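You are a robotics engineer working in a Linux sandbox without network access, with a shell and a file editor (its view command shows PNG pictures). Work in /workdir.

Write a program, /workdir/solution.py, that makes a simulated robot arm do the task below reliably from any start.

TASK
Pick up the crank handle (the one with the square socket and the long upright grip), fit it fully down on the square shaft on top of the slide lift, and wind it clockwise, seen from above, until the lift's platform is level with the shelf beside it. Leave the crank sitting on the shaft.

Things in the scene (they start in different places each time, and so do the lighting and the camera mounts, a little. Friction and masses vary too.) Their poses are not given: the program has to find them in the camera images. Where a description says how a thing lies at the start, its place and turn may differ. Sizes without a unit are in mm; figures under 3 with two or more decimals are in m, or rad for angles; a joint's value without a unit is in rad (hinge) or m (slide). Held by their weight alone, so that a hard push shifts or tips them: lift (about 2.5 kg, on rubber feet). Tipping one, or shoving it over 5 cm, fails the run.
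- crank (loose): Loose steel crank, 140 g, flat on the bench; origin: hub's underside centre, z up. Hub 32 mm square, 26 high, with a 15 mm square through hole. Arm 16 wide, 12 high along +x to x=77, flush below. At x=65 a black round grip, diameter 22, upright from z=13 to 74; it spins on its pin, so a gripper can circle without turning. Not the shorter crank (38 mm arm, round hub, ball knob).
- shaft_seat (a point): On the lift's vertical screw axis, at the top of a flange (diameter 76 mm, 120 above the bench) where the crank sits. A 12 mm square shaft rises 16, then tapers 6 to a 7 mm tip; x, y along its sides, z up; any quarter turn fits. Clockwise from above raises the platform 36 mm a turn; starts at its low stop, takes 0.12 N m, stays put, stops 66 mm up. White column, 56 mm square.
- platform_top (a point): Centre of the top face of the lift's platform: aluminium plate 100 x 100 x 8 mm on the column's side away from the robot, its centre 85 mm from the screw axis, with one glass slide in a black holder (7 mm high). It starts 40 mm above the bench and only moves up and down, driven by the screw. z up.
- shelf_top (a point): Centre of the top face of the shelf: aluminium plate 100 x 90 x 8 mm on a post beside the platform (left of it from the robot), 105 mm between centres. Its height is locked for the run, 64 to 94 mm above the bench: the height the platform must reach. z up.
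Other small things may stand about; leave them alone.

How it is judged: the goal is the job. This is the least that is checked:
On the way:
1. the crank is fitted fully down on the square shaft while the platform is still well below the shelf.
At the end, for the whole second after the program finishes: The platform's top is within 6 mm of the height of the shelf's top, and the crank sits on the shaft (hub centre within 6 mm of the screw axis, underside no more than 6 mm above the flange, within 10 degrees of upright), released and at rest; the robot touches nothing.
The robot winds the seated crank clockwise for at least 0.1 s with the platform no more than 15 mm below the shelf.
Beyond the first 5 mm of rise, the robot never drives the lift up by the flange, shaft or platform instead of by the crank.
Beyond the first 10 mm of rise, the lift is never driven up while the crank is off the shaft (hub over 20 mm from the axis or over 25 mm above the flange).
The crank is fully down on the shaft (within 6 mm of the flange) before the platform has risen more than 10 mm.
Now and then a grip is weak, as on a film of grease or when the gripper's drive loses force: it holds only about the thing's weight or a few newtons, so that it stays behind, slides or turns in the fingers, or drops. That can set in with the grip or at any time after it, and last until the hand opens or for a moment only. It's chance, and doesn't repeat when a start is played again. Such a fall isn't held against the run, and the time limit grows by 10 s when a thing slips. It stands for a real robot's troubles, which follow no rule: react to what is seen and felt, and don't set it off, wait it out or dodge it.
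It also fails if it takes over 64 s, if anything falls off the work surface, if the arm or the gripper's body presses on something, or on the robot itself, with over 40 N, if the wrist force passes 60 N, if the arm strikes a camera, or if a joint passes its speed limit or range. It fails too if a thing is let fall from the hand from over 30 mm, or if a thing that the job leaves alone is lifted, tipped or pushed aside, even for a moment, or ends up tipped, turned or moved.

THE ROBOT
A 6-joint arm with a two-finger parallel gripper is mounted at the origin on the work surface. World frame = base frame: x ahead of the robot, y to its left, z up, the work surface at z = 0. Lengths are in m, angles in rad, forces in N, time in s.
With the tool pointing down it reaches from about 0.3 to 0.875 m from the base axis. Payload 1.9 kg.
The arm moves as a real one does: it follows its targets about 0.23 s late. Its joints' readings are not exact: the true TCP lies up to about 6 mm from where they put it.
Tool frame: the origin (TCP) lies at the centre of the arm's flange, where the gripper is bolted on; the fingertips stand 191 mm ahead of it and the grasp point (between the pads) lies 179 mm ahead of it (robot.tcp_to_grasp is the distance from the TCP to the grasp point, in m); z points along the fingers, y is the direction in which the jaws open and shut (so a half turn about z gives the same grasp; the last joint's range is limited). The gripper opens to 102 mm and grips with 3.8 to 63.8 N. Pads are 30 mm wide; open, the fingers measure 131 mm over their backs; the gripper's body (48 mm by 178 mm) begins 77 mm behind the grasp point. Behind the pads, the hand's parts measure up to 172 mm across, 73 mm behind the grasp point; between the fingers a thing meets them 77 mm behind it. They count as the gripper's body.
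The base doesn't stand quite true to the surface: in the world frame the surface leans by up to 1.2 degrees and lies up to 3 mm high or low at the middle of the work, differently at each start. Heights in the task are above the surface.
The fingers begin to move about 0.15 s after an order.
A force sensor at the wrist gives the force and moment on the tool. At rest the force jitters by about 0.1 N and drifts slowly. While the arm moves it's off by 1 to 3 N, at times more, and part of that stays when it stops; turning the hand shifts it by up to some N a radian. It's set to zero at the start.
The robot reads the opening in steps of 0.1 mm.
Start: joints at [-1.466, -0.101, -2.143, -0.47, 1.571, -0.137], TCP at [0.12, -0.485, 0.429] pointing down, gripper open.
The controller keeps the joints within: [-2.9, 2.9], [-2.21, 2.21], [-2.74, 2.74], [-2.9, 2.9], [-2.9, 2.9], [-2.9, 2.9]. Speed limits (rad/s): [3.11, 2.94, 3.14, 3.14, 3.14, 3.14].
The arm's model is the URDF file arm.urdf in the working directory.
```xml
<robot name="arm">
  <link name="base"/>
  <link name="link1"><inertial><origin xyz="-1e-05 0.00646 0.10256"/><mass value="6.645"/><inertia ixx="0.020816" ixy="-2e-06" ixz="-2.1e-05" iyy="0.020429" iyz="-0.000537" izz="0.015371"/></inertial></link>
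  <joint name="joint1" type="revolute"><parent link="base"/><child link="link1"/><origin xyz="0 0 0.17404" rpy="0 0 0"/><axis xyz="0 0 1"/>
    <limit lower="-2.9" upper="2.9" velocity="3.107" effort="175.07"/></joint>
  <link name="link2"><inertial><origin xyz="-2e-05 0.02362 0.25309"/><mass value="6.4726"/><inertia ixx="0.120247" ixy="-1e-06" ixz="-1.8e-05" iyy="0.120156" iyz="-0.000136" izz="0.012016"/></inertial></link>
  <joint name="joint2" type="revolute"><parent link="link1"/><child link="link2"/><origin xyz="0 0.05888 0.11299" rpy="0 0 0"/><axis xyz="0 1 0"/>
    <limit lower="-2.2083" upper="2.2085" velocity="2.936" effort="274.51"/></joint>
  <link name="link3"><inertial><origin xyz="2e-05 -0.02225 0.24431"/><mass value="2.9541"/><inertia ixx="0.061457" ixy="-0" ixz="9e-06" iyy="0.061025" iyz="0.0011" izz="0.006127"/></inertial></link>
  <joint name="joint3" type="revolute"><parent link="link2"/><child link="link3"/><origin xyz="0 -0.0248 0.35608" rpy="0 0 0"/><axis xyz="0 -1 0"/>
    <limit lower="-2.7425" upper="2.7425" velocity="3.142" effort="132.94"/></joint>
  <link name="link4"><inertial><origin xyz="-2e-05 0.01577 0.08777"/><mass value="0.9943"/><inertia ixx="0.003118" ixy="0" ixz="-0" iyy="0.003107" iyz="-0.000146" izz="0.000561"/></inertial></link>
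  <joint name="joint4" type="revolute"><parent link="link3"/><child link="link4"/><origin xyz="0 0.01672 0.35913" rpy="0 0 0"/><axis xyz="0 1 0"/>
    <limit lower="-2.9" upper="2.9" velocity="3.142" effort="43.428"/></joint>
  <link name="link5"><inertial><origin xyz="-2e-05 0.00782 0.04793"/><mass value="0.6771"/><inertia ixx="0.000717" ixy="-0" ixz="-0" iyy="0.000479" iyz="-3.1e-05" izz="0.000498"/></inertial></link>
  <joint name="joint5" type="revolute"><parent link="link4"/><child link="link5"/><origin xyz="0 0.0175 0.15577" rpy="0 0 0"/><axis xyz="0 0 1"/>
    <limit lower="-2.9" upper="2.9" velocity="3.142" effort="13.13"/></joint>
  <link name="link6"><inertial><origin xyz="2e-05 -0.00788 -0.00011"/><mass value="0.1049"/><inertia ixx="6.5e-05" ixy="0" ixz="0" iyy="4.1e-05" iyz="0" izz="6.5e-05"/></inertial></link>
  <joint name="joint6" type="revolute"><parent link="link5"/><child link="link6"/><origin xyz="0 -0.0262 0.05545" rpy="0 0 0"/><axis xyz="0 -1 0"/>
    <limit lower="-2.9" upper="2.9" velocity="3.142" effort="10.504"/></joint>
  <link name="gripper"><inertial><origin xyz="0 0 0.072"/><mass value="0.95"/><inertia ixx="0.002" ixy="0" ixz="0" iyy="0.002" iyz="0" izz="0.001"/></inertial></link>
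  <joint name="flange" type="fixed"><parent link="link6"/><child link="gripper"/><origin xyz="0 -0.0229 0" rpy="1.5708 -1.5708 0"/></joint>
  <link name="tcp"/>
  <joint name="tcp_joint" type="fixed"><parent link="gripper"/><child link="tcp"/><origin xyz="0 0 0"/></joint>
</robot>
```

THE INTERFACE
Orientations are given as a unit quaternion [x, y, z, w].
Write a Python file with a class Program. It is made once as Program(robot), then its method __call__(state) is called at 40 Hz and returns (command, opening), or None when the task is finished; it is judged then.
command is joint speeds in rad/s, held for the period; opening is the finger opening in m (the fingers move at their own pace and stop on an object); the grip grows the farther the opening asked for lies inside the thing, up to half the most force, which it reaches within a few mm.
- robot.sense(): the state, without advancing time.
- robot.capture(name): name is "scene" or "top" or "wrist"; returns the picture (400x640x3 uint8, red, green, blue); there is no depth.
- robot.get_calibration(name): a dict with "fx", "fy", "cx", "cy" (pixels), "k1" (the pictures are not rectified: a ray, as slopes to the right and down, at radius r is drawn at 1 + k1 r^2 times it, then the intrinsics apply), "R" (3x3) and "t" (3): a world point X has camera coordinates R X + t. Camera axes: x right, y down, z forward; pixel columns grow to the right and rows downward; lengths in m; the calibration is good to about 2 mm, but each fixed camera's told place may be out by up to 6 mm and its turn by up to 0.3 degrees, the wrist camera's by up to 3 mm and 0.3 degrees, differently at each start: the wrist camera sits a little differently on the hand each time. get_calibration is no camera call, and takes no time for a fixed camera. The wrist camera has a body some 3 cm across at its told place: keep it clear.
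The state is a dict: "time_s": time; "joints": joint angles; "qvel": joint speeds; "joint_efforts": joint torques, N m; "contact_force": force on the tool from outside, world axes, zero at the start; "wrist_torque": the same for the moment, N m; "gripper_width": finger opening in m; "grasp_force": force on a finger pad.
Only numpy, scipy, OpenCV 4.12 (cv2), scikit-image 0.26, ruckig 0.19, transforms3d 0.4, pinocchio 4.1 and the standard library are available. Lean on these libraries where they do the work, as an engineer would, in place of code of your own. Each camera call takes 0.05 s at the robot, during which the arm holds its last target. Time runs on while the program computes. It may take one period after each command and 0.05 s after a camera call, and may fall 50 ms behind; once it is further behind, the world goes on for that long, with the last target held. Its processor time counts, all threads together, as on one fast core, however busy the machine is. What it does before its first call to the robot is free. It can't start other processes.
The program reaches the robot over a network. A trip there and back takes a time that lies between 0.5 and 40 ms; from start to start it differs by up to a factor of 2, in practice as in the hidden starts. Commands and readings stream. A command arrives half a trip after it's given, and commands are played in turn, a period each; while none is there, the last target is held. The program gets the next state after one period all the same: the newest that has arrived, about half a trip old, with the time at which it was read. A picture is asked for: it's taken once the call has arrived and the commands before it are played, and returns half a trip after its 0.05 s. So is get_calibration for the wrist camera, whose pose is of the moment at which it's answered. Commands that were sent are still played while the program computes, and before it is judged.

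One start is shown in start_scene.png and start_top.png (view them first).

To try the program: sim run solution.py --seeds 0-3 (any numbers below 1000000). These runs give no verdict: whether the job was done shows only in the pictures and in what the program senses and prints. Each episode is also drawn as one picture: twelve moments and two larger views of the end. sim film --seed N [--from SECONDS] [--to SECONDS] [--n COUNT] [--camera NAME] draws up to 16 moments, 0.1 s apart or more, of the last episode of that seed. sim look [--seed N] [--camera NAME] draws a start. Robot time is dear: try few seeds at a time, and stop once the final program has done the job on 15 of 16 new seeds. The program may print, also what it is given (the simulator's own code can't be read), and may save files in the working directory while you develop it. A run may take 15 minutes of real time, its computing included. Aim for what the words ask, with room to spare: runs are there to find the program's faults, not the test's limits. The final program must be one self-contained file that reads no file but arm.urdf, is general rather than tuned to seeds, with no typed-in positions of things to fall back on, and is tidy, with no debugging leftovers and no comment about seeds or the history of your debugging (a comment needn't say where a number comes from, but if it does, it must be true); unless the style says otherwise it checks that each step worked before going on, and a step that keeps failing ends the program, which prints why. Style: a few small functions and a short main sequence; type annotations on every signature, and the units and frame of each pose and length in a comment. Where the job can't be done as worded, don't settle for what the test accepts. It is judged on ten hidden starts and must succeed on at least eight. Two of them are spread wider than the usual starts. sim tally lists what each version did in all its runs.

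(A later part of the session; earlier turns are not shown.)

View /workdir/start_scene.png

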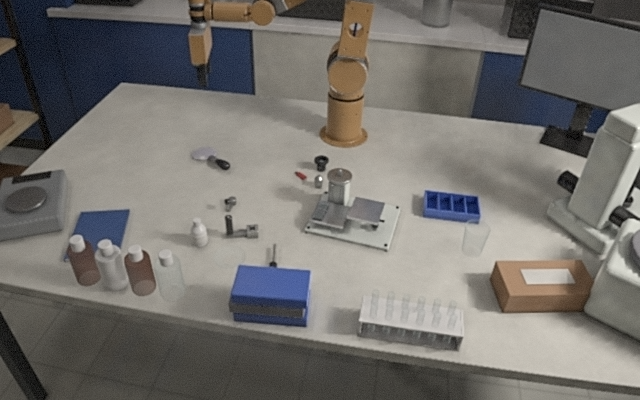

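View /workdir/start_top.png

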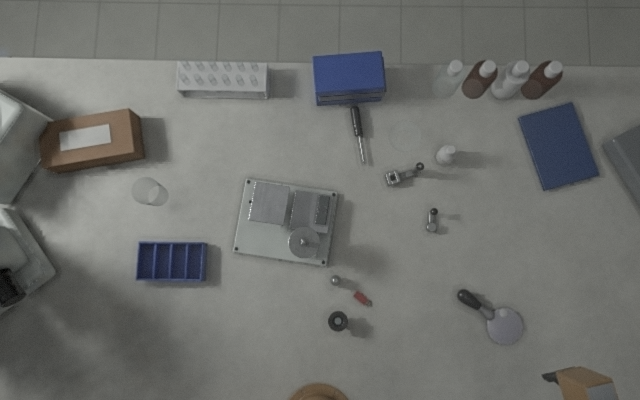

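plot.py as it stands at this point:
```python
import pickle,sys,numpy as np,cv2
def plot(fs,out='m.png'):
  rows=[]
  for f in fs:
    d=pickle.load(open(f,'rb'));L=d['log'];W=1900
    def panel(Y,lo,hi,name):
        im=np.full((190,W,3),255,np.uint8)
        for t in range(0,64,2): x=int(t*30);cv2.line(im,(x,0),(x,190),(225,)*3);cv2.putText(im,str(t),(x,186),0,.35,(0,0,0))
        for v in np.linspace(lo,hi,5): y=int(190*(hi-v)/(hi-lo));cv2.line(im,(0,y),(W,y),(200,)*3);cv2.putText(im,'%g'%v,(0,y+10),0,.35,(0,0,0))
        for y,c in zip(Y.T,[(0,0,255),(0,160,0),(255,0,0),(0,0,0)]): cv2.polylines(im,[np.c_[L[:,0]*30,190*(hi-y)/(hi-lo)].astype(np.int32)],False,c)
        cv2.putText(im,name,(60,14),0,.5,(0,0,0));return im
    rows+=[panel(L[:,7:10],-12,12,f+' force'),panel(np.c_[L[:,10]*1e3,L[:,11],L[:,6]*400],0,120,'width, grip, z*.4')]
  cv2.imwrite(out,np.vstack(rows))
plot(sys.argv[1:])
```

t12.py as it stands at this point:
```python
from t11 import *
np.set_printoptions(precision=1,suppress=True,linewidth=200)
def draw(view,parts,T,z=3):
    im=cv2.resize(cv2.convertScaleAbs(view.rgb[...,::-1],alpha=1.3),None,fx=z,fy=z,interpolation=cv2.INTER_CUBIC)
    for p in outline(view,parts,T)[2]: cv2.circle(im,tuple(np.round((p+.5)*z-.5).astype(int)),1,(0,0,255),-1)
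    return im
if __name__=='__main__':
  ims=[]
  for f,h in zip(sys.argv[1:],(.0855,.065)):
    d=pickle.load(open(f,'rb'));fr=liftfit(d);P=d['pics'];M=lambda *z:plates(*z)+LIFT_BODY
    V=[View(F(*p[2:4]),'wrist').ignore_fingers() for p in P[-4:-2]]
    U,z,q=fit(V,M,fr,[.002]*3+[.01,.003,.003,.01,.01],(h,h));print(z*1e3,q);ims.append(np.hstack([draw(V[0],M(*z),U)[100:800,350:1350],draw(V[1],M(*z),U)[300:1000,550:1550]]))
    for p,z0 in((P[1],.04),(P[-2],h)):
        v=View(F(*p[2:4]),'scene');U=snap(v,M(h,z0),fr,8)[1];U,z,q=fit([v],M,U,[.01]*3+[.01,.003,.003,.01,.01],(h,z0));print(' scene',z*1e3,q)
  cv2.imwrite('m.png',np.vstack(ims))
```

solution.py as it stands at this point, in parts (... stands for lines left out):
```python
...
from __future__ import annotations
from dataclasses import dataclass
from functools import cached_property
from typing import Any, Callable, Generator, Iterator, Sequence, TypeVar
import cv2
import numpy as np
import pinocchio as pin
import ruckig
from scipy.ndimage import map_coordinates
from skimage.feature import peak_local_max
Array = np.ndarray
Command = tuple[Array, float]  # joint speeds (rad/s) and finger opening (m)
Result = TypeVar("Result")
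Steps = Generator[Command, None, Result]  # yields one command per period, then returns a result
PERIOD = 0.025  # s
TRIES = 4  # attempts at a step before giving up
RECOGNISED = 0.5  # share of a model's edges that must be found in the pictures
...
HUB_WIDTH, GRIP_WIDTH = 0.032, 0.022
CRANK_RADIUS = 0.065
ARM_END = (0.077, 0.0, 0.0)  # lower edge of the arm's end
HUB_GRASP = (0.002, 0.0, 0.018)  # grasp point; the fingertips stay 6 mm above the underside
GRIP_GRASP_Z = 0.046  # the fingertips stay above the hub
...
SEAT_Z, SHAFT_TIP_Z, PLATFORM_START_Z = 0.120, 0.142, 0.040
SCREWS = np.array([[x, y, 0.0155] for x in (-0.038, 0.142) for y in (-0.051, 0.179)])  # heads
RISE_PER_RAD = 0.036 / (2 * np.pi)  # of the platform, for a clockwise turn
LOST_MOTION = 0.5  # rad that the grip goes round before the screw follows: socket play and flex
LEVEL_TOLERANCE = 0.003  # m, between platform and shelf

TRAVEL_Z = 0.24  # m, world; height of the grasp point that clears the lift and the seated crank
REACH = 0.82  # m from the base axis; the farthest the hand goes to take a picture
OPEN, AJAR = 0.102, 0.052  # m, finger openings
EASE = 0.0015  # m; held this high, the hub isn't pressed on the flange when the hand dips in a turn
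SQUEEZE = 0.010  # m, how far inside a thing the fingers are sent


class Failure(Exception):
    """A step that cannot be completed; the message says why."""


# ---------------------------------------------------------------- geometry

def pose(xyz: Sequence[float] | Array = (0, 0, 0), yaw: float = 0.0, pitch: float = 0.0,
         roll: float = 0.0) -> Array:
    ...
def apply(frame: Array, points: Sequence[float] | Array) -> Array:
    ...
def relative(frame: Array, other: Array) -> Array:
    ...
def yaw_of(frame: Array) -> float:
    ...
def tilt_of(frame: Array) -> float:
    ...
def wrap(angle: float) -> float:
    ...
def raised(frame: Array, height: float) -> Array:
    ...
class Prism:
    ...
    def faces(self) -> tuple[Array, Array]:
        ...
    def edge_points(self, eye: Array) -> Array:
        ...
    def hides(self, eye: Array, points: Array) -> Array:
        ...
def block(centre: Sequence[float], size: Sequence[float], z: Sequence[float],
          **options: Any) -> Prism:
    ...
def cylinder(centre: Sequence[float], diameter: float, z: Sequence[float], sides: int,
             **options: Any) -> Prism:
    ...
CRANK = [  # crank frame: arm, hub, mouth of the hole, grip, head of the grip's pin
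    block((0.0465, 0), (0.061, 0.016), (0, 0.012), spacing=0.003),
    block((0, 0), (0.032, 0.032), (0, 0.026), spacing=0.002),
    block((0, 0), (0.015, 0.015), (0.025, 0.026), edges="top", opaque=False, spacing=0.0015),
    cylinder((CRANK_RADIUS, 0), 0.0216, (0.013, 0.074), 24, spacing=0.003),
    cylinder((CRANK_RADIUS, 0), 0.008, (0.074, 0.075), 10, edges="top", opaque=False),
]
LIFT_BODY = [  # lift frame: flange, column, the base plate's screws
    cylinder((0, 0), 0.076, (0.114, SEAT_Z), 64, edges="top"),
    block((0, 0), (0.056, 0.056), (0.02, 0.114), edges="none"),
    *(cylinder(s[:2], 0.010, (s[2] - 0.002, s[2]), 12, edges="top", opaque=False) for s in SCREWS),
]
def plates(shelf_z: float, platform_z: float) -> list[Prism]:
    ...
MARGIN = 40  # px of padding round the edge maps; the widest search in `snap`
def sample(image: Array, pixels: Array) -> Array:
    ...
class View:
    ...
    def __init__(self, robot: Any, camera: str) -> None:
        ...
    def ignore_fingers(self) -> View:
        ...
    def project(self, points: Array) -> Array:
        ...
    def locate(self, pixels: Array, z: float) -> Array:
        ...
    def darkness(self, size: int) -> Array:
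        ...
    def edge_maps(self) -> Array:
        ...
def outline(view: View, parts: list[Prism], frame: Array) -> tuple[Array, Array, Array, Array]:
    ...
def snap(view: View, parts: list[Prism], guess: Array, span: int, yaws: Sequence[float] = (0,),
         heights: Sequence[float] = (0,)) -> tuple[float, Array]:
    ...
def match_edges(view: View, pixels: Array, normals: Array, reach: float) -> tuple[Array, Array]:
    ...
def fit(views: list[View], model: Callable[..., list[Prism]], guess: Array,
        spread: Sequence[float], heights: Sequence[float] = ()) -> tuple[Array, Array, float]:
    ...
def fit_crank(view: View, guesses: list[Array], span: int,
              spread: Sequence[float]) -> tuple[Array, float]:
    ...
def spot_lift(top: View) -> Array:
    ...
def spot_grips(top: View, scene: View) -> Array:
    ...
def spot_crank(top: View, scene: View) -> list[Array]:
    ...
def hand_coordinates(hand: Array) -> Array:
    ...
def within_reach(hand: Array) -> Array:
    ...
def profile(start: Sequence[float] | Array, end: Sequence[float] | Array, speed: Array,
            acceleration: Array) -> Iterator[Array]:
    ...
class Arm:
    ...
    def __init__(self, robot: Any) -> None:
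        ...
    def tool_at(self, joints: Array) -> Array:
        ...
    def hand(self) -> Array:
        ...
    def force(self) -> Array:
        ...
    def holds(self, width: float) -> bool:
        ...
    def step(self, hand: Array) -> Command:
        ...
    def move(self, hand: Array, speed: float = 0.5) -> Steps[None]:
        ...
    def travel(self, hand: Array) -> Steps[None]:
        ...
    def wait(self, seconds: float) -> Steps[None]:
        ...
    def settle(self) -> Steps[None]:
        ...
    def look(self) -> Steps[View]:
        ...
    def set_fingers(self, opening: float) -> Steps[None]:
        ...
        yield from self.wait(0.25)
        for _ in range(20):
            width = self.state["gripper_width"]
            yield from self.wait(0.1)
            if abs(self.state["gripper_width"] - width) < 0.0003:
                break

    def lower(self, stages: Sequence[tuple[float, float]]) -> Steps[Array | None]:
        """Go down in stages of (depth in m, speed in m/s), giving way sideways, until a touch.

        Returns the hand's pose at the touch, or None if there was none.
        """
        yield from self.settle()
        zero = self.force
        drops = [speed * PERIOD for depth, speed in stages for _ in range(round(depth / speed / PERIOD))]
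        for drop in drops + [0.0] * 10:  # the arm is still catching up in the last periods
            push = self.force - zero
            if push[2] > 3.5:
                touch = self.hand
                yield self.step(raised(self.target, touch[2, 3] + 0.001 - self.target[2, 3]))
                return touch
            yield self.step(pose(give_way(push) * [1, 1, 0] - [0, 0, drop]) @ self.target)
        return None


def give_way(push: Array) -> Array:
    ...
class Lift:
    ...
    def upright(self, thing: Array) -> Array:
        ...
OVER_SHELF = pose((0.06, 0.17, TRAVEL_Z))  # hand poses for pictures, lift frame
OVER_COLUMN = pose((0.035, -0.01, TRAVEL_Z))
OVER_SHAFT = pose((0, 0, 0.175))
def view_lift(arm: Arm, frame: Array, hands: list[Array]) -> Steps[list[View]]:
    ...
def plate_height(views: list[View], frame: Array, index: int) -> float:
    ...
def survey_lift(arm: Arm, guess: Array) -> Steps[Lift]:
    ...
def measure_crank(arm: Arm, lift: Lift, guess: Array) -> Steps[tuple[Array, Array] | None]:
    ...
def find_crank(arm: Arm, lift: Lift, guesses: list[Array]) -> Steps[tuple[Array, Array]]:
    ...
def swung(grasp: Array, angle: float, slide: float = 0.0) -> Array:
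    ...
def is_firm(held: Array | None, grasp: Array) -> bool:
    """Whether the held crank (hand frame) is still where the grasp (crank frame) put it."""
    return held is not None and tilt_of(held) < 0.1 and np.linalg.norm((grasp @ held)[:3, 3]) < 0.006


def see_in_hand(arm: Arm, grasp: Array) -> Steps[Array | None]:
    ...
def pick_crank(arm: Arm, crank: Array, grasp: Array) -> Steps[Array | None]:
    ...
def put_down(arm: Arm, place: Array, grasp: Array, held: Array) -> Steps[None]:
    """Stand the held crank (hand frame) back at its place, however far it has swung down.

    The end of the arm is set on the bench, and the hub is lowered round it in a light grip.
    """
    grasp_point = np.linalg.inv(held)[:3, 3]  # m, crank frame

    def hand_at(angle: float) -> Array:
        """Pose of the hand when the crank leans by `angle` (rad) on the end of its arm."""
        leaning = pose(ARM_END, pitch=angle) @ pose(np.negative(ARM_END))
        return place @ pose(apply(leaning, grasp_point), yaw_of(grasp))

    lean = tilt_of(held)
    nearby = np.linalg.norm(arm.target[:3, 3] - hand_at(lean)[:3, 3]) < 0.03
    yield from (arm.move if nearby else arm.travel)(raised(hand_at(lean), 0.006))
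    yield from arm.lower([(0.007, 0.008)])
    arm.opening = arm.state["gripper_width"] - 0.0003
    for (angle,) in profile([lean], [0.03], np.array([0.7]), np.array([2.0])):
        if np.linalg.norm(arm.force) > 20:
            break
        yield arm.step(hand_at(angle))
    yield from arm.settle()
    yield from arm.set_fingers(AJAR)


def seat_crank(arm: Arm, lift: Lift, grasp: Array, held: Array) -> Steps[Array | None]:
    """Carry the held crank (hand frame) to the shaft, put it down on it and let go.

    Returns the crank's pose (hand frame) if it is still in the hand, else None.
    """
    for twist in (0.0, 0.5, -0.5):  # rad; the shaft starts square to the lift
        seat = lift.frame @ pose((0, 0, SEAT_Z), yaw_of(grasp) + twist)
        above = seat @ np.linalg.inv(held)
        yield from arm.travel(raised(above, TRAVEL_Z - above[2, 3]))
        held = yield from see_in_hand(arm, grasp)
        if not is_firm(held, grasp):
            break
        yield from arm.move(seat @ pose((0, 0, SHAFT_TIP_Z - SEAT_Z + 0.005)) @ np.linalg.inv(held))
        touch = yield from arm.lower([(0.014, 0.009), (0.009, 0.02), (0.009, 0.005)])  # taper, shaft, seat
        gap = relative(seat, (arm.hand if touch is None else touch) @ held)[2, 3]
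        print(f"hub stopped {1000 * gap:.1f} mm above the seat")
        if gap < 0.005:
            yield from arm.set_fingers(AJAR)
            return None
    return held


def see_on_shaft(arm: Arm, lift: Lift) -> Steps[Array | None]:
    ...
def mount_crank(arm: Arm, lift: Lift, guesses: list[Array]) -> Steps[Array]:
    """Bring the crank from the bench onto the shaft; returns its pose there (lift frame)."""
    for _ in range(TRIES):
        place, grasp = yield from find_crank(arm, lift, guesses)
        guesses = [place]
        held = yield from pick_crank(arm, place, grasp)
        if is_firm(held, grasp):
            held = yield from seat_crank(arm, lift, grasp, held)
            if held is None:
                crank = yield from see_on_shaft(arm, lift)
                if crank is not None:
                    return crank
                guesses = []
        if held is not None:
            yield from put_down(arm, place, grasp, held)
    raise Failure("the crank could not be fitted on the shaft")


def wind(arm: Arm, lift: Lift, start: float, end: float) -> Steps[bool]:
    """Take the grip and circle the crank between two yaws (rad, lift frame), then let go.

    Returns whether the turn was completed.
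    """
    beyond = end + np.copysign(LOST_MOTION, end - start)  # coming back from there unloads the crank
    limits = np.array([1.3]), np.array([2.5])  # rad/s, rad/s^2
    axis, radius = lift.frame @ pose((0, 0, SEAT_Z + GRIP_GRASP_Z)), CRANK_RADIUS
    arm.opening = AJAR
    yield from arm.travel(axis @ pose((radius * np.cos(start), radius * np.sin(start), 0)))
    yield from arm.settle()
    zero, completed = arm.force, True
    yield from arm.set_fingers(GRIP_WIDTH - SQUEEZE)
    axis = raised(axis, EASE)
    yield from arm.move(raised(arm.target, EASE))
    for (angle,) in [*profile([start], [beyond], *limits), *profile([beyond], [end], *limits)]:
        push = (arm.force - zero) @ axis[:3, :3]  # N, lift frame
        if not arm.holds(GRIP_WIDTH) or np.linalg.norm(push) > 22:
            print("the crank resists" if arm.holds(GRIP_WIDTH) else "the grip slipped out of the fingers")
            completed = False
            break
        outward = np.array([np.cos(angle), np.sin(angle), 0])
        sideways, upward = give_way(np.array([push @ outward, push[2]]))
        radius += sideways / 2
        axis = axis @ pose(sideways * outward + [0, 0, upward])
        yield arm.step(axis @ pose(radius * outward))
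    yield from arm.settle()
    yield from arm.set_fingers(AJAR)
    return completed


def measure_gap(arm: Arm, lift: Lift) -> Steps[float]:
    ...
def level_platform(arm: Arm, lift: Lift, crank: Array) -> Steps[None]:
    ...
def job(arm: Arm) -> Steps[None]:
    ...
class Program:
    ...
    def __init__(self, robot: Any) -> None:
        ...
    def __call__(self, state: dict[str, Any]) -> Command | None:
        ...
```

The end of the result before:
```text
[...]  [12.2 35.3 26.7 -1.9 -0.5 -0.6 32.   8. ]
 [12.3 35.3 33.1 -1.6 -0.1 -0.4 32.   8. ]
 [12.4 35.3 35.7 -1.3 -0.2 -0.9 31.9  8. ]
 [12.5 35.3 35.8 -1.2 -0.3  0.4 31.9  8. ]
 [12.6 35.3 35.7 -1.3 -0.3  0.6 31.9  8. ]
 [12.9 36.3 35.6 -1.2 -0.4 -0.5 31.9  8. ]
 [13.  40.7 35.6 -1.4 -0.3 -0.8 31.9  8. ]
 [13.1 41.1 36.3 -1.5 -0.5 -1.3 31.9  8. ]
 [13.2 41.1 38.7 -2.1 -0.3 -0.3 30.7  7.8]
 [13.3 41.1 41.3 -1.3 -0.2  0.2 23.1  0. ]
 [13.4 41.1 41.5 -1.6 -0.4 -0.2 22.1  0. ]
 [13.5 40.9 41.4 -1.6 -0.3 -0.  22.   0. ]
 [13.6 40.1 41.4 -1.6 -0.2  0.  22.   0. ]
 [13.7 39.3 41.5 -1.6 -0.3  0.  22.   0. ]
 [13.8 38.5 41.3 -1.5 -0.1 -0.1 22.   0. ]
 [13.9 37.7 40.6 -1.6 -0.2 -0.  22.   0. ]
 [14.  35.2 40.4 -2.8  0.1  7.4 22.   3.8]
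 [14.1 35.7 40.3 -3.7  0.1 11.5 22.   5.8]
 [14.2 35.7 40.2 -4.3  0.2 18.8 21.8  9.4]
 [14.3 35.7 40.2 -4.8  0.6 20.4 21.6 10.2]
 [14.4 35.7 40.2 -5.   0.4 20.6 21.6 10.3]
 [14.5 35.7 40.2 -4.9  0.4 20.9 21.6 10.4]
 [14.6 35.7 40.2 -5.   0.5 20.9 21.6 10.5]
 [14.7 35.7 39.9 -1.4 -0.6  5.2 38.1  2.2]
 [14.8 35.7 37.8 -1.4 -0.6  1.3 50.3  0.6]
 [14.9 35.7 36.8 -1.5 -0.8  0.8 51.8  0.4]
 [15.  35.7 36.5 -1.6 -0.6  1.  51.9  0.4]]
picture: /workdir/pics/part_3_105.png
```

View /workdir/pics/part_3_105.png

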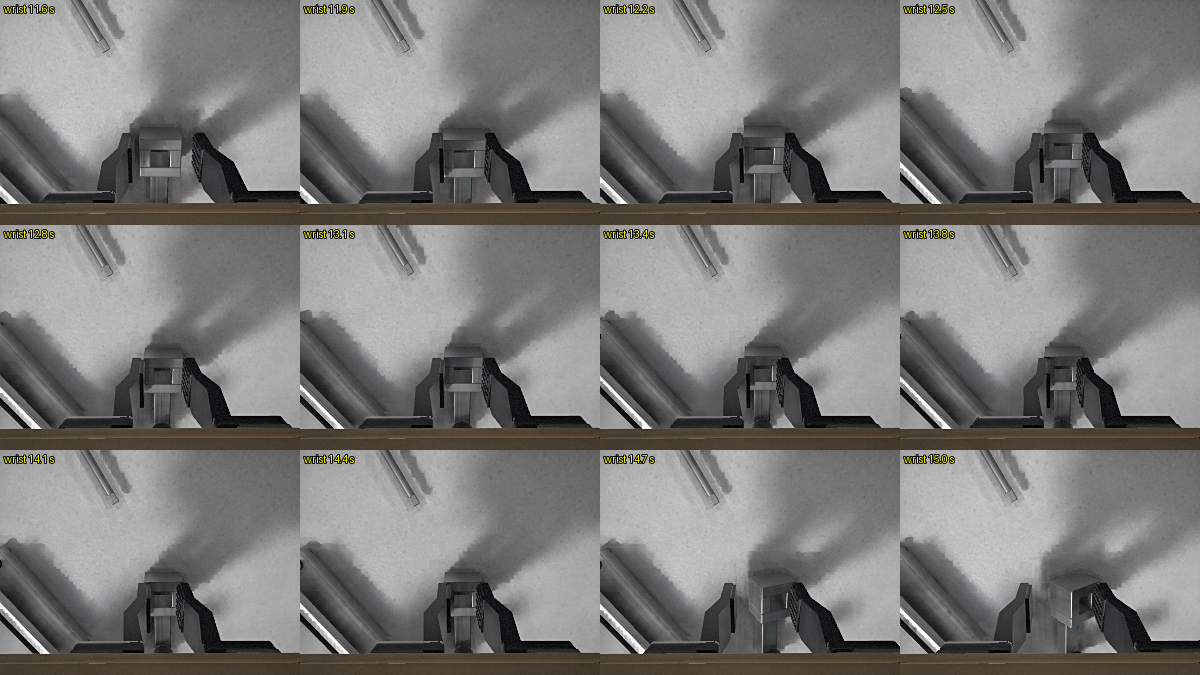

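```bash
cd /workdir; python3 - <<'E'
s=open('solution.py').read()
def rep(a,b):
    global s
    assert s.count(a)==1,a
    s=s.replace(a,b)
def sect(a,b,new):
    global s
    i=s.index(a);j=s.index(b,i);s=s[:i]+new+s[j:]
sect("    lean = tilt_of(held)\n","def seat_crank",'''    lean = tilt_of(held)
    if np.linalg.norm(arm.target[:3, 3] - hand_at(lean)[:3, 3]) > 0.04:
        yield from arm.travel(raised(hand_at(lean), 0.006))
    yield from arm.lower([(arm.target[2, 3] - hand_at(lean)[2, 3] + 0.001, 0.008)])
    if lean > STRAIGHT and arm.holds(HUB_WIDTH):
        landing = pose(arm.target[:3, 3] - hand_at(lean)[:3, 3])
        arm.opening = arm.state["gripper_width"] - 0.0003
        for (angle,) in profile([lean], [0.03], np.array([0.7]), np.array([2.0])):
            if np.linalg.norm(arm.force) > 15:
                break
            yield arm.step(landing @ hand_at(angle))
        yield from arm.settle()
    yield from arm.set_fingers(AJAR)


''')
rep("    return held is not None and tilt_of(held) < 0.1 and np.linalg.norm((grasp @ held)[:3, 3]) < 0.006",
"    return (held is not None and tilt_of(held) < STRAIGHT\n            and np.linalg.norm((grasp @ held)[:3, 3]) < 0.006)")
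rep("        if is_firm(held, grasp):\n            held = yield from seat","        if is_firm(held, grasp) and arm.state[\"grasp_force\"] > WEAK_GRIP:\n            held = yield from seat")
rep("how far inside a thing the fingers are sent\n","how far inside a thing the fingers are sent\nWEAK_GRIP = 16.0  # N on a pad; half of what that squeeze should give\nSTRAIGHT = 0.1  # rad; a crank that leans more in the fingers is set down and taken again\n")
rep("0.00025 *","0.00045 *");rep("np.array([1.3]), np.array([2.5])","np.array([1.15]), np.array([2.5])")
rep('''        if held is not None:
            yield from put_down''','''        if held is not None:
            print("setting the crank down to take it again")
            yield from put_down''')
rep("    def lower(","    def lower(")
open('solution.py','w').write(s)
E
python3 mk.py; awk 'length>110' solution.py; for a in "A 105" "B 11" "E 7"; do set -- $a; sim run f$1.py --seeds $2 | grep -v 'drawn\|1 run'; done
```

```text
seed 105: ran (45.78 s, 1.35 s of it while the program computed)
  peaks (forces smoothed over 0.04 s; joint_speed as a share of its limit): {'wrist_N': 16.88, 'joint_speed': 0.4}
  printed:
    5.9 lift: 76% of edges found, shelf at 72.4 mm
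    9.6 crank: 78% of edges found
    13.0 in hand: 83% of edges found, leaning 1 degrees
    13.0 setting the crank down to take it again
    17.5 crank: 77% of edges found
    20.7 in hand: 84% of edges found, leaning 1 degrees
    23.1 in hand: 90% of edges found, leaning 1 degrees
    27.6 hub stopped 0.2 mm above the seat
    29.8 on shaft: 87% of edges found, 1.7 mm from the seat
    42.1 on shaft: 79% of edges found, 2.8 mm from the seat
    44.1 plates: 80% of edges found, shelf and platform at [72.5 70.1] mm
    44.1 done: the platform is level with the shelf
    44.1 rec/1644013228.pkl
seed 11: ran (54.63 s, 1.4 s of it while the program computed)
  peaks (forces smoothed over 0.04 s; joint_speed as a share of its limit): {'wrist_N': 7.7, 'joint_speed': 0.5}
  printed:
    5.7 lift: 83% of edges found, shelf at 67.5 mm
    9.7 crank: 68% of edges found
    17.1 in hand: 85% of edges found, leaning 65 degrees
    17.1 setting the crank down to take it again
    27.2 crank: 69% of edges found
    30.5 in hand: 91% of edges found, leaning 1 degrees
    33.1 in hand: 85% of edges found, leaning 1 degrees
    37.6 hub stopped 0.5 mm above the seat
    39.8 on shaft: 82% of edges found, 0.6 mm from the seat
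    51.1 on shaft: 77% of edges found, 1.1 mm from the seat
    53.0 plates: 85% of edges found, shelf and platform at [67.5 67.4] mm
    53.0 done: the platform is level with the shelf
    53.0 rec/1765852130.pkl
seed 7: ran (46.49 s, 1.21 s of it while the program computed)
  peaks (forces smoothed over 0.04 s; joint_speed as a share of its limit): {'wrist_N': 7.19, 'joint_speed': 0.64}
  printed:
    5.7 lift: 80% of edges found, shelf at 71.2 mm
    10.2 crank: 76% of edges found
    13.5 in hand: 76% of edges found, leaning 1 degrees
    16.7 in hand: 87% of edges found, leaning 1 degrees
    21.4 hub stopped -0.5 mm above the seat
    23.5 on shaft: 86% of edges found, 2.0 mm from the seat
    28.3 the grip slipped out of the fingers
    31.1 on shaft: 77% of edges found, 2.6 mm from the seat
    33.0 plates: 82% of edges found, shelf and platform at [71.  47.3] mm
    43.0 on shaft: 76% of edges found, 1.8 mm from the seat
    44.9 plates: 83% of edges found, shelf and platform at [70.9 70.9] mm
    44.9 done: the platform is level with the shelf
    44.9 rec/1874764562.pkl
```

```bash
cd /workdir; sim run solution.py --seeds 2000-2007 | grep -v 'drawn' | tee v1.txt | grep -v 'in hand: .*leaning [0-2] d\|printed\|^    lift\|^    crank:'; grep -o '[0-9]*% of' v1.txt | sort -n | head -3
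```

```text
seed 2000: ran (38.53 s, 0.9 s of it while the program computed)
  peaks (forces smoothed over 0.04 s; joint_speed as a share of its limit): {'wrist_N': 7.22, 'joint_speed': 0.34}
    hub stopped 0.8 mm above the seat
    on shaft: 78% of edges found, 1.8 mm from the seat
    on shaft: 76% of edges found, 1.4 mm from the seat
    plates: 77% of edges found, shelf and platform at [81.4 79.5] mm
    done: the platform is level with the shelf
seed 2001: ran (39.64 s, 0.99 s of it while the program computed)
  peaks (forces smoothed over 0.04 s; joint_speed as a share of its limit): {'wrist_N': 8.25, 'joint_speed': 0.64}
    hub stopped 0.9 mm above the seat
    on shaft: 76% of edges found, 0.9 mm from the seat
    on shaft: 83% of edges found, 2.2 mm from the seat
    plates: 80% of edges found, shelf and platform at [75.1 73.5] mm
    done: the platform is level with the shelf
seed 2002: ran (39.03 s, 1.27 s of it while the program computed)
  peaks (forces smoothed over 0.04 s; joint_speed as a share of its limit): {'wrist_N': 5.83, 'joint_speed': 0.5}
    in hand: 84% of edges found, leaning 3 degrees
    hub stopped 1.5 mm above the seat
    on shaft: 78% of edges found, 1.2 mm from the seat
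    on shaft: 81% of edges found, 2.3 mm from the seat
    plates: 85% of edges found, shelf and platform at [83.5 82. ] mm
    done: the platform is level with the shelf
seed 2003: ran (42.83 s, 1.27 s of it while the program computed)
  peaks (forces smoothed over 0.04 s; joint_speed as a share of its limit): {'wrist_N': 14.49, 'joint_speed': 0.54}
    hub stopped -0.4 mm above the seat
    on shaft: 82% of edges found, 1.6 mm from the seat
    on shaft: 70% of edges found, 2.4 mm from the seat
    plates: 83% of edges found, shelf and platform at [91.4 91. ] mm
    done: the platform is level with the shelf
seed 2004: ran (40.18 s, 1.43 s of it while the program computed)
  peaks (forces smoothed over 0.04 s; joint_speed as a share of its limit): {'wrist_N': 7.43, 'joint_speed': 0.63}
    hub stopped 0.4 mm above the seat
    on shaft: 81% of edges found, 1.4 mm from the seat
    on shaft: 88% of edges found, 1.2 mm from the seat
    plates: 77% of edges found, shelf and platform at [76.9 74.4] mm
    done: the platform is level with the shelf
seed 2005: stopped at 64.00 s: out of time (64.0 s, 1.32 s of it while the program computed)
  peaks (forces smoothed over 0.04 s; joint_speed as a share of its limit): {'wrist_N': 15.01, 'joint_speed': 0.56}
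    hub stopped 13.1 mm above the seat
    hub stopped 14.6 mm above the seat
    hub stopped 15.0 mm above the seat
    setting the crank down to take it again
    hub stopped -1.2 mm above the seat
    on shaft: 86% of edges found, 2.8 mm from the seat
    on shaft: 74% of edges found, 2.6 mm from the seat
seed 2006: ran (48.13 s, 1.44 s of it while the program computed)
  peaks (forces smoothed over 0.04 s; joint_speed as a share of its limit): {'wrist_N': 10.14, 'joint_speed': 0.42}
    hub stopped -0.9 mm above the seat
    on shaft: 82% of edges found, 2.2 mm from the seat
    on shaft: 79% of edges found, 2.2 mm from the seat
    plates: 87% of edges found, shelf and platform at [70.1 67.1] mm
    on shaft: 75% of edges found, 2.3 mm from the seat
    plates: 86% of edges found, shelf and platform at [69.9 70.5] mm
    done: the platform is level with the shelf
seed 2007: ran (38.43 s, 0.98 s of it while the program computed)
  peaks (forces smoothed over 0.04 s; joint_speed as a share of its limit): {'wrist_N': 8.84, 'joint_speed': 0.37}
    hub stopped -1.0 mm above the seat
    on shaft: 71% of edges found, 2.8 mm from the seat
    on shaft: 80% of edges found, 3.9 mm from the seat
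    plates: 85% of edges found, shelf and platform at [70.  68.6] mm
    done: the platform is level with the shelf
8 run
70% of
70% of
71% of
```

```bash
cd /workdir; grep -A22 'seed 2005' v1.txt; sim film --seed 2005 --from 11 --to 30 --n 16 --camera wrist; mv rec/* old; cat solution.py wrap.txt | sed 's/def HOOK(s,st): pass/def HOOK(s,st):\n    if st["time_s"]>31: s.steps=iter(())/' > dev.py; sim run dev.py --seeds 2005; python3 plot.py rec/*; ls pics/part*2005*
```

View /workdir/m.png

```text
seed 2005: stopped at 64.00 s: out of time (64.0 s, 1.32 s of it while the program computed)
  peaks (forces smoothed over 0.04 s; joint_speed as a share of its limit): {'wrist_N': 15.01, 'joint_speed': 0.56}
  printed:
    lift: 81% of edges found, shelf at 61.9 mm
    crank: 84% of edges found
    in hand: 82% of edges found, leaning 0 degrees
    in hand: 70% of edges found, leaning 1 degrees
    hub stopped 13.1 mm above the seat
    in hand: 86% of edges found, leaning 0 degrees
    hub stopped 14.6 mm above the seat
    in hand: 78% of edges found, leaning 0 degrees
    hub stopped 15.0 mm above the seat
    setting the crank down to take it again
    crank: 79% of edges found
    in hand: 86% of edges found, leaning 0 degrees
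    in hand: 74% of edges found, leaning 0 degrees
    hub stopped -1.2 mm above the seat
    on shaft: 86% of edges found, 2.8 mm from the seat
    on shaft: 74% of edges found, 2.6 mm from the seat
seed 2006: ran (48.13 s, 1.44 s of it while the program computed)
  peaks (forces smoothed over 0.04 s; joint_speed as a share of its limit): {'wrist_N': 10.14, 'joint_speed': 0.42}
  printed:
    lift: 79% of edges found, shelf at 69.6 mm
picture: /workdir/pics/part_4_2005.png
seed 2005: ran (32.43 s, 0.63 s of it while the program computed)
  peaks (forces smoothed over 0.04 s; joint_speed as a share of its limit): {'wrist_N': 18.29, 'joint_speed': 0.56}
  printed:
    6.1 lift: 81% of edges found, shelf at 61.9 mm
    10.4 crank: 83% of edges found
    13.8 in hand: 82% of edges found, leaning 0 degrees
    16.8 in hand: 71% of edges found, leaning 1 degrees
    20.0 hub stopped 12.5 mm above the seat
    21.9 in hand: 79% of edges found, leaning 0 degrees
    24.9 hub stopped 14.3 mm above the seat
    27.0 in hand: 80% of edges found, leaning 0 degrees
    29.9 hub stopped 15.0 mm above the seat
    29.9 setting the crank down to take it again
    31.0 rec/2217258849.pkl
seed 2005 drawn, picture: /workdir/pics/film_65_2005.png
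1 run
pics/part_4_2005.png
```

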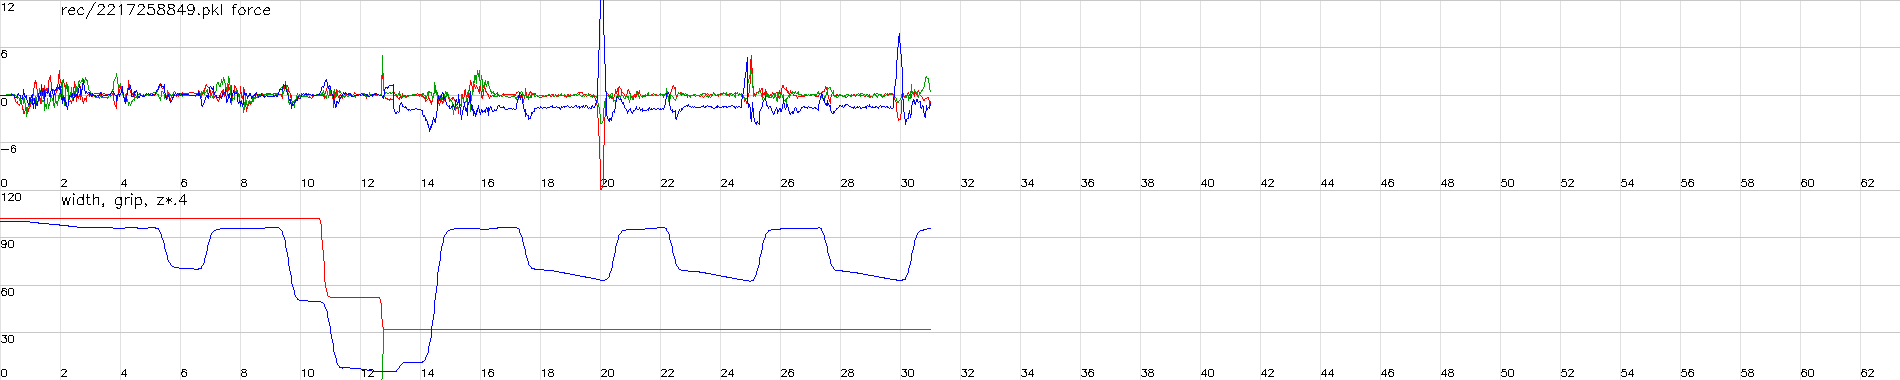

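```bash
cd /workdir; cat > t13.py <<'E'
from t12 import *
import glob
def survey(d):
    P=d['pics'];V=[View(F(*p[2:4]),'wrist').ignore_fingers() for p in P[2:5]];fr=liftfit(d)
    fr,h,q=fit(V,lambda *z:plates(*z)+LIFT_BODY,fr,[.01,.01,.02,.1,.02,.02,.01,1e-4],(plate_height(V,fr,0),.04));return V,fr,h
if __name__=='__main__':
  d=pickle.load(open('rec/2217258849.pkl','rb'));P=d['pics'];V,fr,h=survey(d);print(h,fr[:3,2]*1e3)
  ims=[draw(V[2],plates(*h)+LIFT_BODY,fr,4)[700:1500,1000:1800]]
  for p in P[7:10]:
    v=View(F(*p[2:4]),'wrist');c,q=fit_crank(v,[p[4]@swung(pose(HUB_GRASP),0)],10,[.004,.004,.004,.02,.1,.02]);r=relative(p[4],c);print(p[0],r[:3,3]*1e3,np.degrees(pin.rpy.matrixToRpy(r[:3,:3].copy())),q)
    ims.append(draw(v,CRANK,c,3)[300:1100,600:1400])
  cv2.imwrite('m.png',np.vstack([np.hstack(ims[:2]),np.hstack(ims[2:])]))
  for f in glob.glob('old/*')+glob.glob('rec/*'):
    d=pickle.load(open(f,'rb'));V,fr,h=survey(d)
    o=[]
    for vs in(V[2:],V[1:]):
        U,_,q=fit(vs,lambda:LIFT_BODY[:1],fr,[.004,.004,.004,1e-4,1e-4,1e-4]);o.append(relative(fr,U)[:3,3]*1e3)
    print(f,*o,[a[0] for t,a in d['txt'] if 'hub' in a[0] or 'shaft' in a[0]][:2])
E
python3 t13.py
```

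View /workdir/m.png

```text
[0.1 0. ] [-14.9 -10.4 999.8]
13.75 [ -2.8  -2.  -19.5] [-0.2  0.2  0.2] 0.8190778233477303
16.8417 [ -3.1  -1.9 -20.1] [-0.1  0.3  0.5] 0.691185704991579
21.8583 [ -3.1  -2.  -20.1] [0.1 0.3 0.5] 0.7890856214630161
old/9755530978.pkl [ 0.1 -0.   0.3] [ 0.1 -0.   0.5] ['hub stopped at [ 0.5 -0.3 -0.9] mm from the seat', 'on shaft: 82% of its edges found, [ 0.5 -0.  -1.4] mm from the seat, yaw 0']
old/9992892897.pkl [-0.5  0.1 -0.8] [-0.4 -0.1 -0.7] ['hub stopped at [ 0.2 -0.2  0.7] mm from the seat', 'on shaft: 84% of its edges found, [-0.5 -0.2 -0.3] mm from the seat, yaw 178']
old/842280248.pkl [ 0.2 -0.   0.8] [-0.5 -0.5 -0.6] ['on shaft: 29% of edges found, [-2.8 -2.   1.2] mm from the seat, yaw 90']
old/1222610453.pkl [-0.3  0.2 -0.2] [-0.3  0.  -0.3] ['hub stopped 0.5 mm above the seat', 'on shaft: 83% of edges found, 1.6 mm from the seat']
old/304694142.pkl [-1.3 -0.5 -1.9] [-1.4 -0.6 -1.9] ['hub stopped -0.5 mm above the seat', 'on shaft: 85% of edges found, [ 0.5  0.1 -1.9] mm from the seat, yaw 0']
old/1346463528.pkl [0.1 0.1 0.4] [0.  0.1 0.4] ['hub stopped 0.1 mm above the seat', 'on shaft: 86% of edges found, 1.6 mm from the seat']
old/9937791562.pkl [-1.2 -0.5 -1.8] [-1.4 -0.6 -1.9] ['hub stopped at [ 1.1  0.5 -0.7] mm from the seat', 'on shaft: 85% of its edges found, [ 0.6  0.2 -1.6] mm from the seat, yaw -0']
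old/9991819875.pkl [-1.4  0.3 -2.3] [-1.6  0.1 -2.4] ['hub stopped at [ 0.4  0.1 -1.4] mm from the seat', 'on shaft: 80% of its edges found, [ 0.4 -0.2 -2.2] mm from the seat, yaw -0']
old/1465947078.pkl [0.5 0.5 1.2] [-0.4 -0.1 -0.3] ['hub stopped -0.1 mm above the seat', 'on shaft: 86% of edges found, 1.7 mm from the seat']
old/1495408563.pkl [-0.3  0.2 -0.2] [-0.3  0.  -0.3] ['hub stopped 0.1 mm above the seat', 'on shaft: 86% of edges found, 1.8 mm from the seat']
old/9759944122.pkl [0.1 0.2 0.2] [-0.   0.1  0.1] ['hub stopped at [-0.1  0.4  1.4] mm from the seat', 'on shaft: 85% of its edges found, [-0.3 -0.5  0.2] mm from the seat, yaw 180']
old/9995643777.pkl [-1.7 -0.3 -2.8] [-1.8 -0.4 -3. ] ['hub stopped at [-1.2  0.  -1.1] mm from the seat', 'on shaft: 79% of its edges found, [ 1.1 -0.4 -0.9] mm from the seat, yaw 180']
old/1765852130.pkl [-0.5  0.2 -0.8] [-0.3 -0.  -0.6] ['hub stopped 0.5 mm above the seat', 'on shaft: 82% of edges found, 0.6 mm from the seat']
old/759785092.pkl [-0.5  0.2 -0.9] [-0.4 -0.  -0.7] ['hub stopped 0.0 mm above the seat', 'on shaft: 80% of edges found, [ 0.7 -0.4 -0.4] mm from the seat, yaw 179']
old/847106097.pkl [-1.3 -0.5 -1.9] [-1.4 -0.6 -1.9] ['on shaft: 21% of edges found, [-1.2 -4.9 -0.5] mm from the seat, yaw -19']
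old/9930089329.pkl [-1.4  0.3 -2.7] [-1.8  0.  -2.9] ['hub stopped at [ 0.5 -0.6 -1.8] mm from the seat', 'on shaft: 74% of its edges found, [ 0.4 -1.  -2.4] mm from the seat, yaw 0']
old/1343558476.pkl [-0.3  0.2 -0.2] [-0.3 -0.  -0.4] ['hub stopped 0.4 mm above the seat', 'on shaft: 85% of edges found, 1.8 mm from the seat']
old/847246989.pkl [-0.4  0.2 -0.7] [-0.3 -0.  -0.5] ['on shaft: 26% of edges found, [1.4 1.3 0.9] mm from the seat, yaw 103']
old/552610478.pkl [-1.3 -0.5 -1.9] [-1.4 -0.6 -1.8] ['hub stopped -0.6 mm above the seat', 'on shaft: 85% of edges found, [ 0.5  0.1 -1.8] mm from the seat, yaw -0']
old/1874764562.pkl [-0.2  0.  -0.4] [-1.  -0.6 -1.3] ['hub stopped -0.5 mm above the seat', 'on shaft: 86% of edges found, 2.0 mm from the seat']
old/9941167271.pkl [-0.1 -0.2  0.1] [-1.1 -1.2 -1.9] ['hub stopped at [-0.7  0.   0.2] mm from the seat', 'on shaft: 78% of its edges found, [-0.4  0.2 -1.9] mm from the seat, yaw 179']
old/1467446627.pkl [0.  0.1 0.3] [-0.1  0.1  0.2] ['hub stopped -0.2 mm above the seat', 'on shaft: 87% of edges found, 1.7 mm from the seat']
old/851271045.pkl [-0.5  0.4 -1.2] [-0.6  0.1 -1.2] ['on shaft: 21% of edges found, [ 4.8 -0.3 -0.8] mm from the seat, yaw 24']
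old/1644013228.pkl [-0.3  0.2 -0.2] [-0.4 -0.  -0.4] ['hub stopped 0.2 mm above the seat', 'on shaft: 87% of edges found, 1.7 mm from the seat']
old/378214404.pkl [-1.2 -0.5 -1.8] [-1.3 -0.6 -1.8] ['hub stopped -4.3 mm above the seat', 'on shaft: 84% of edges found, [ 0.7 -0.5 -1.8] mm from the seat, yaw -0']
old/1351178692.pkl [-0.  -0.2  0.1] [-1.  -1.2 -1.9] ['hub stopped 0.1 mm above the seat', 'on shaft: 86% of edges found, 1.8 mm from the seat']
old/241755344.pkl [-1.3 -0.5 -1.9] [-1.4 -0.6 -1.9] ['hub stopped -0.6 mm above the seat', 'on shaft: 87% of edges found, [ 0.4  0.  -2. ] mm from the seat, yaw -0']
old/9994858476.pkl [0.3 0.2 1.2] [-1.  -0.5 -1.2] ['hub stopped at [ 1.2 -0.   0.1] mm from the seat', 'on shaft: 80% of its edges found, [ 0.7 -0.2 -1.6] mm from the seat, yaw 0']
old/9935528920.pkl [-0.1  0.1 -0.2] [-1.  -0.5 -1.4] ['hub stopped at [ 0.3 -0.5 -0.9] mm from the seat', 'on shaft: 86% of its edges found, [-0.1 -1.1 -1.6] mm from the seat, yaw -0']
rec/2217258849.pkl [-0.7  0.7 -1.9] [0.1 0.3 0.2] ['hub stopped 12.5 mm above the seat', 'hub stopped 14.3 mm above the seat']
```

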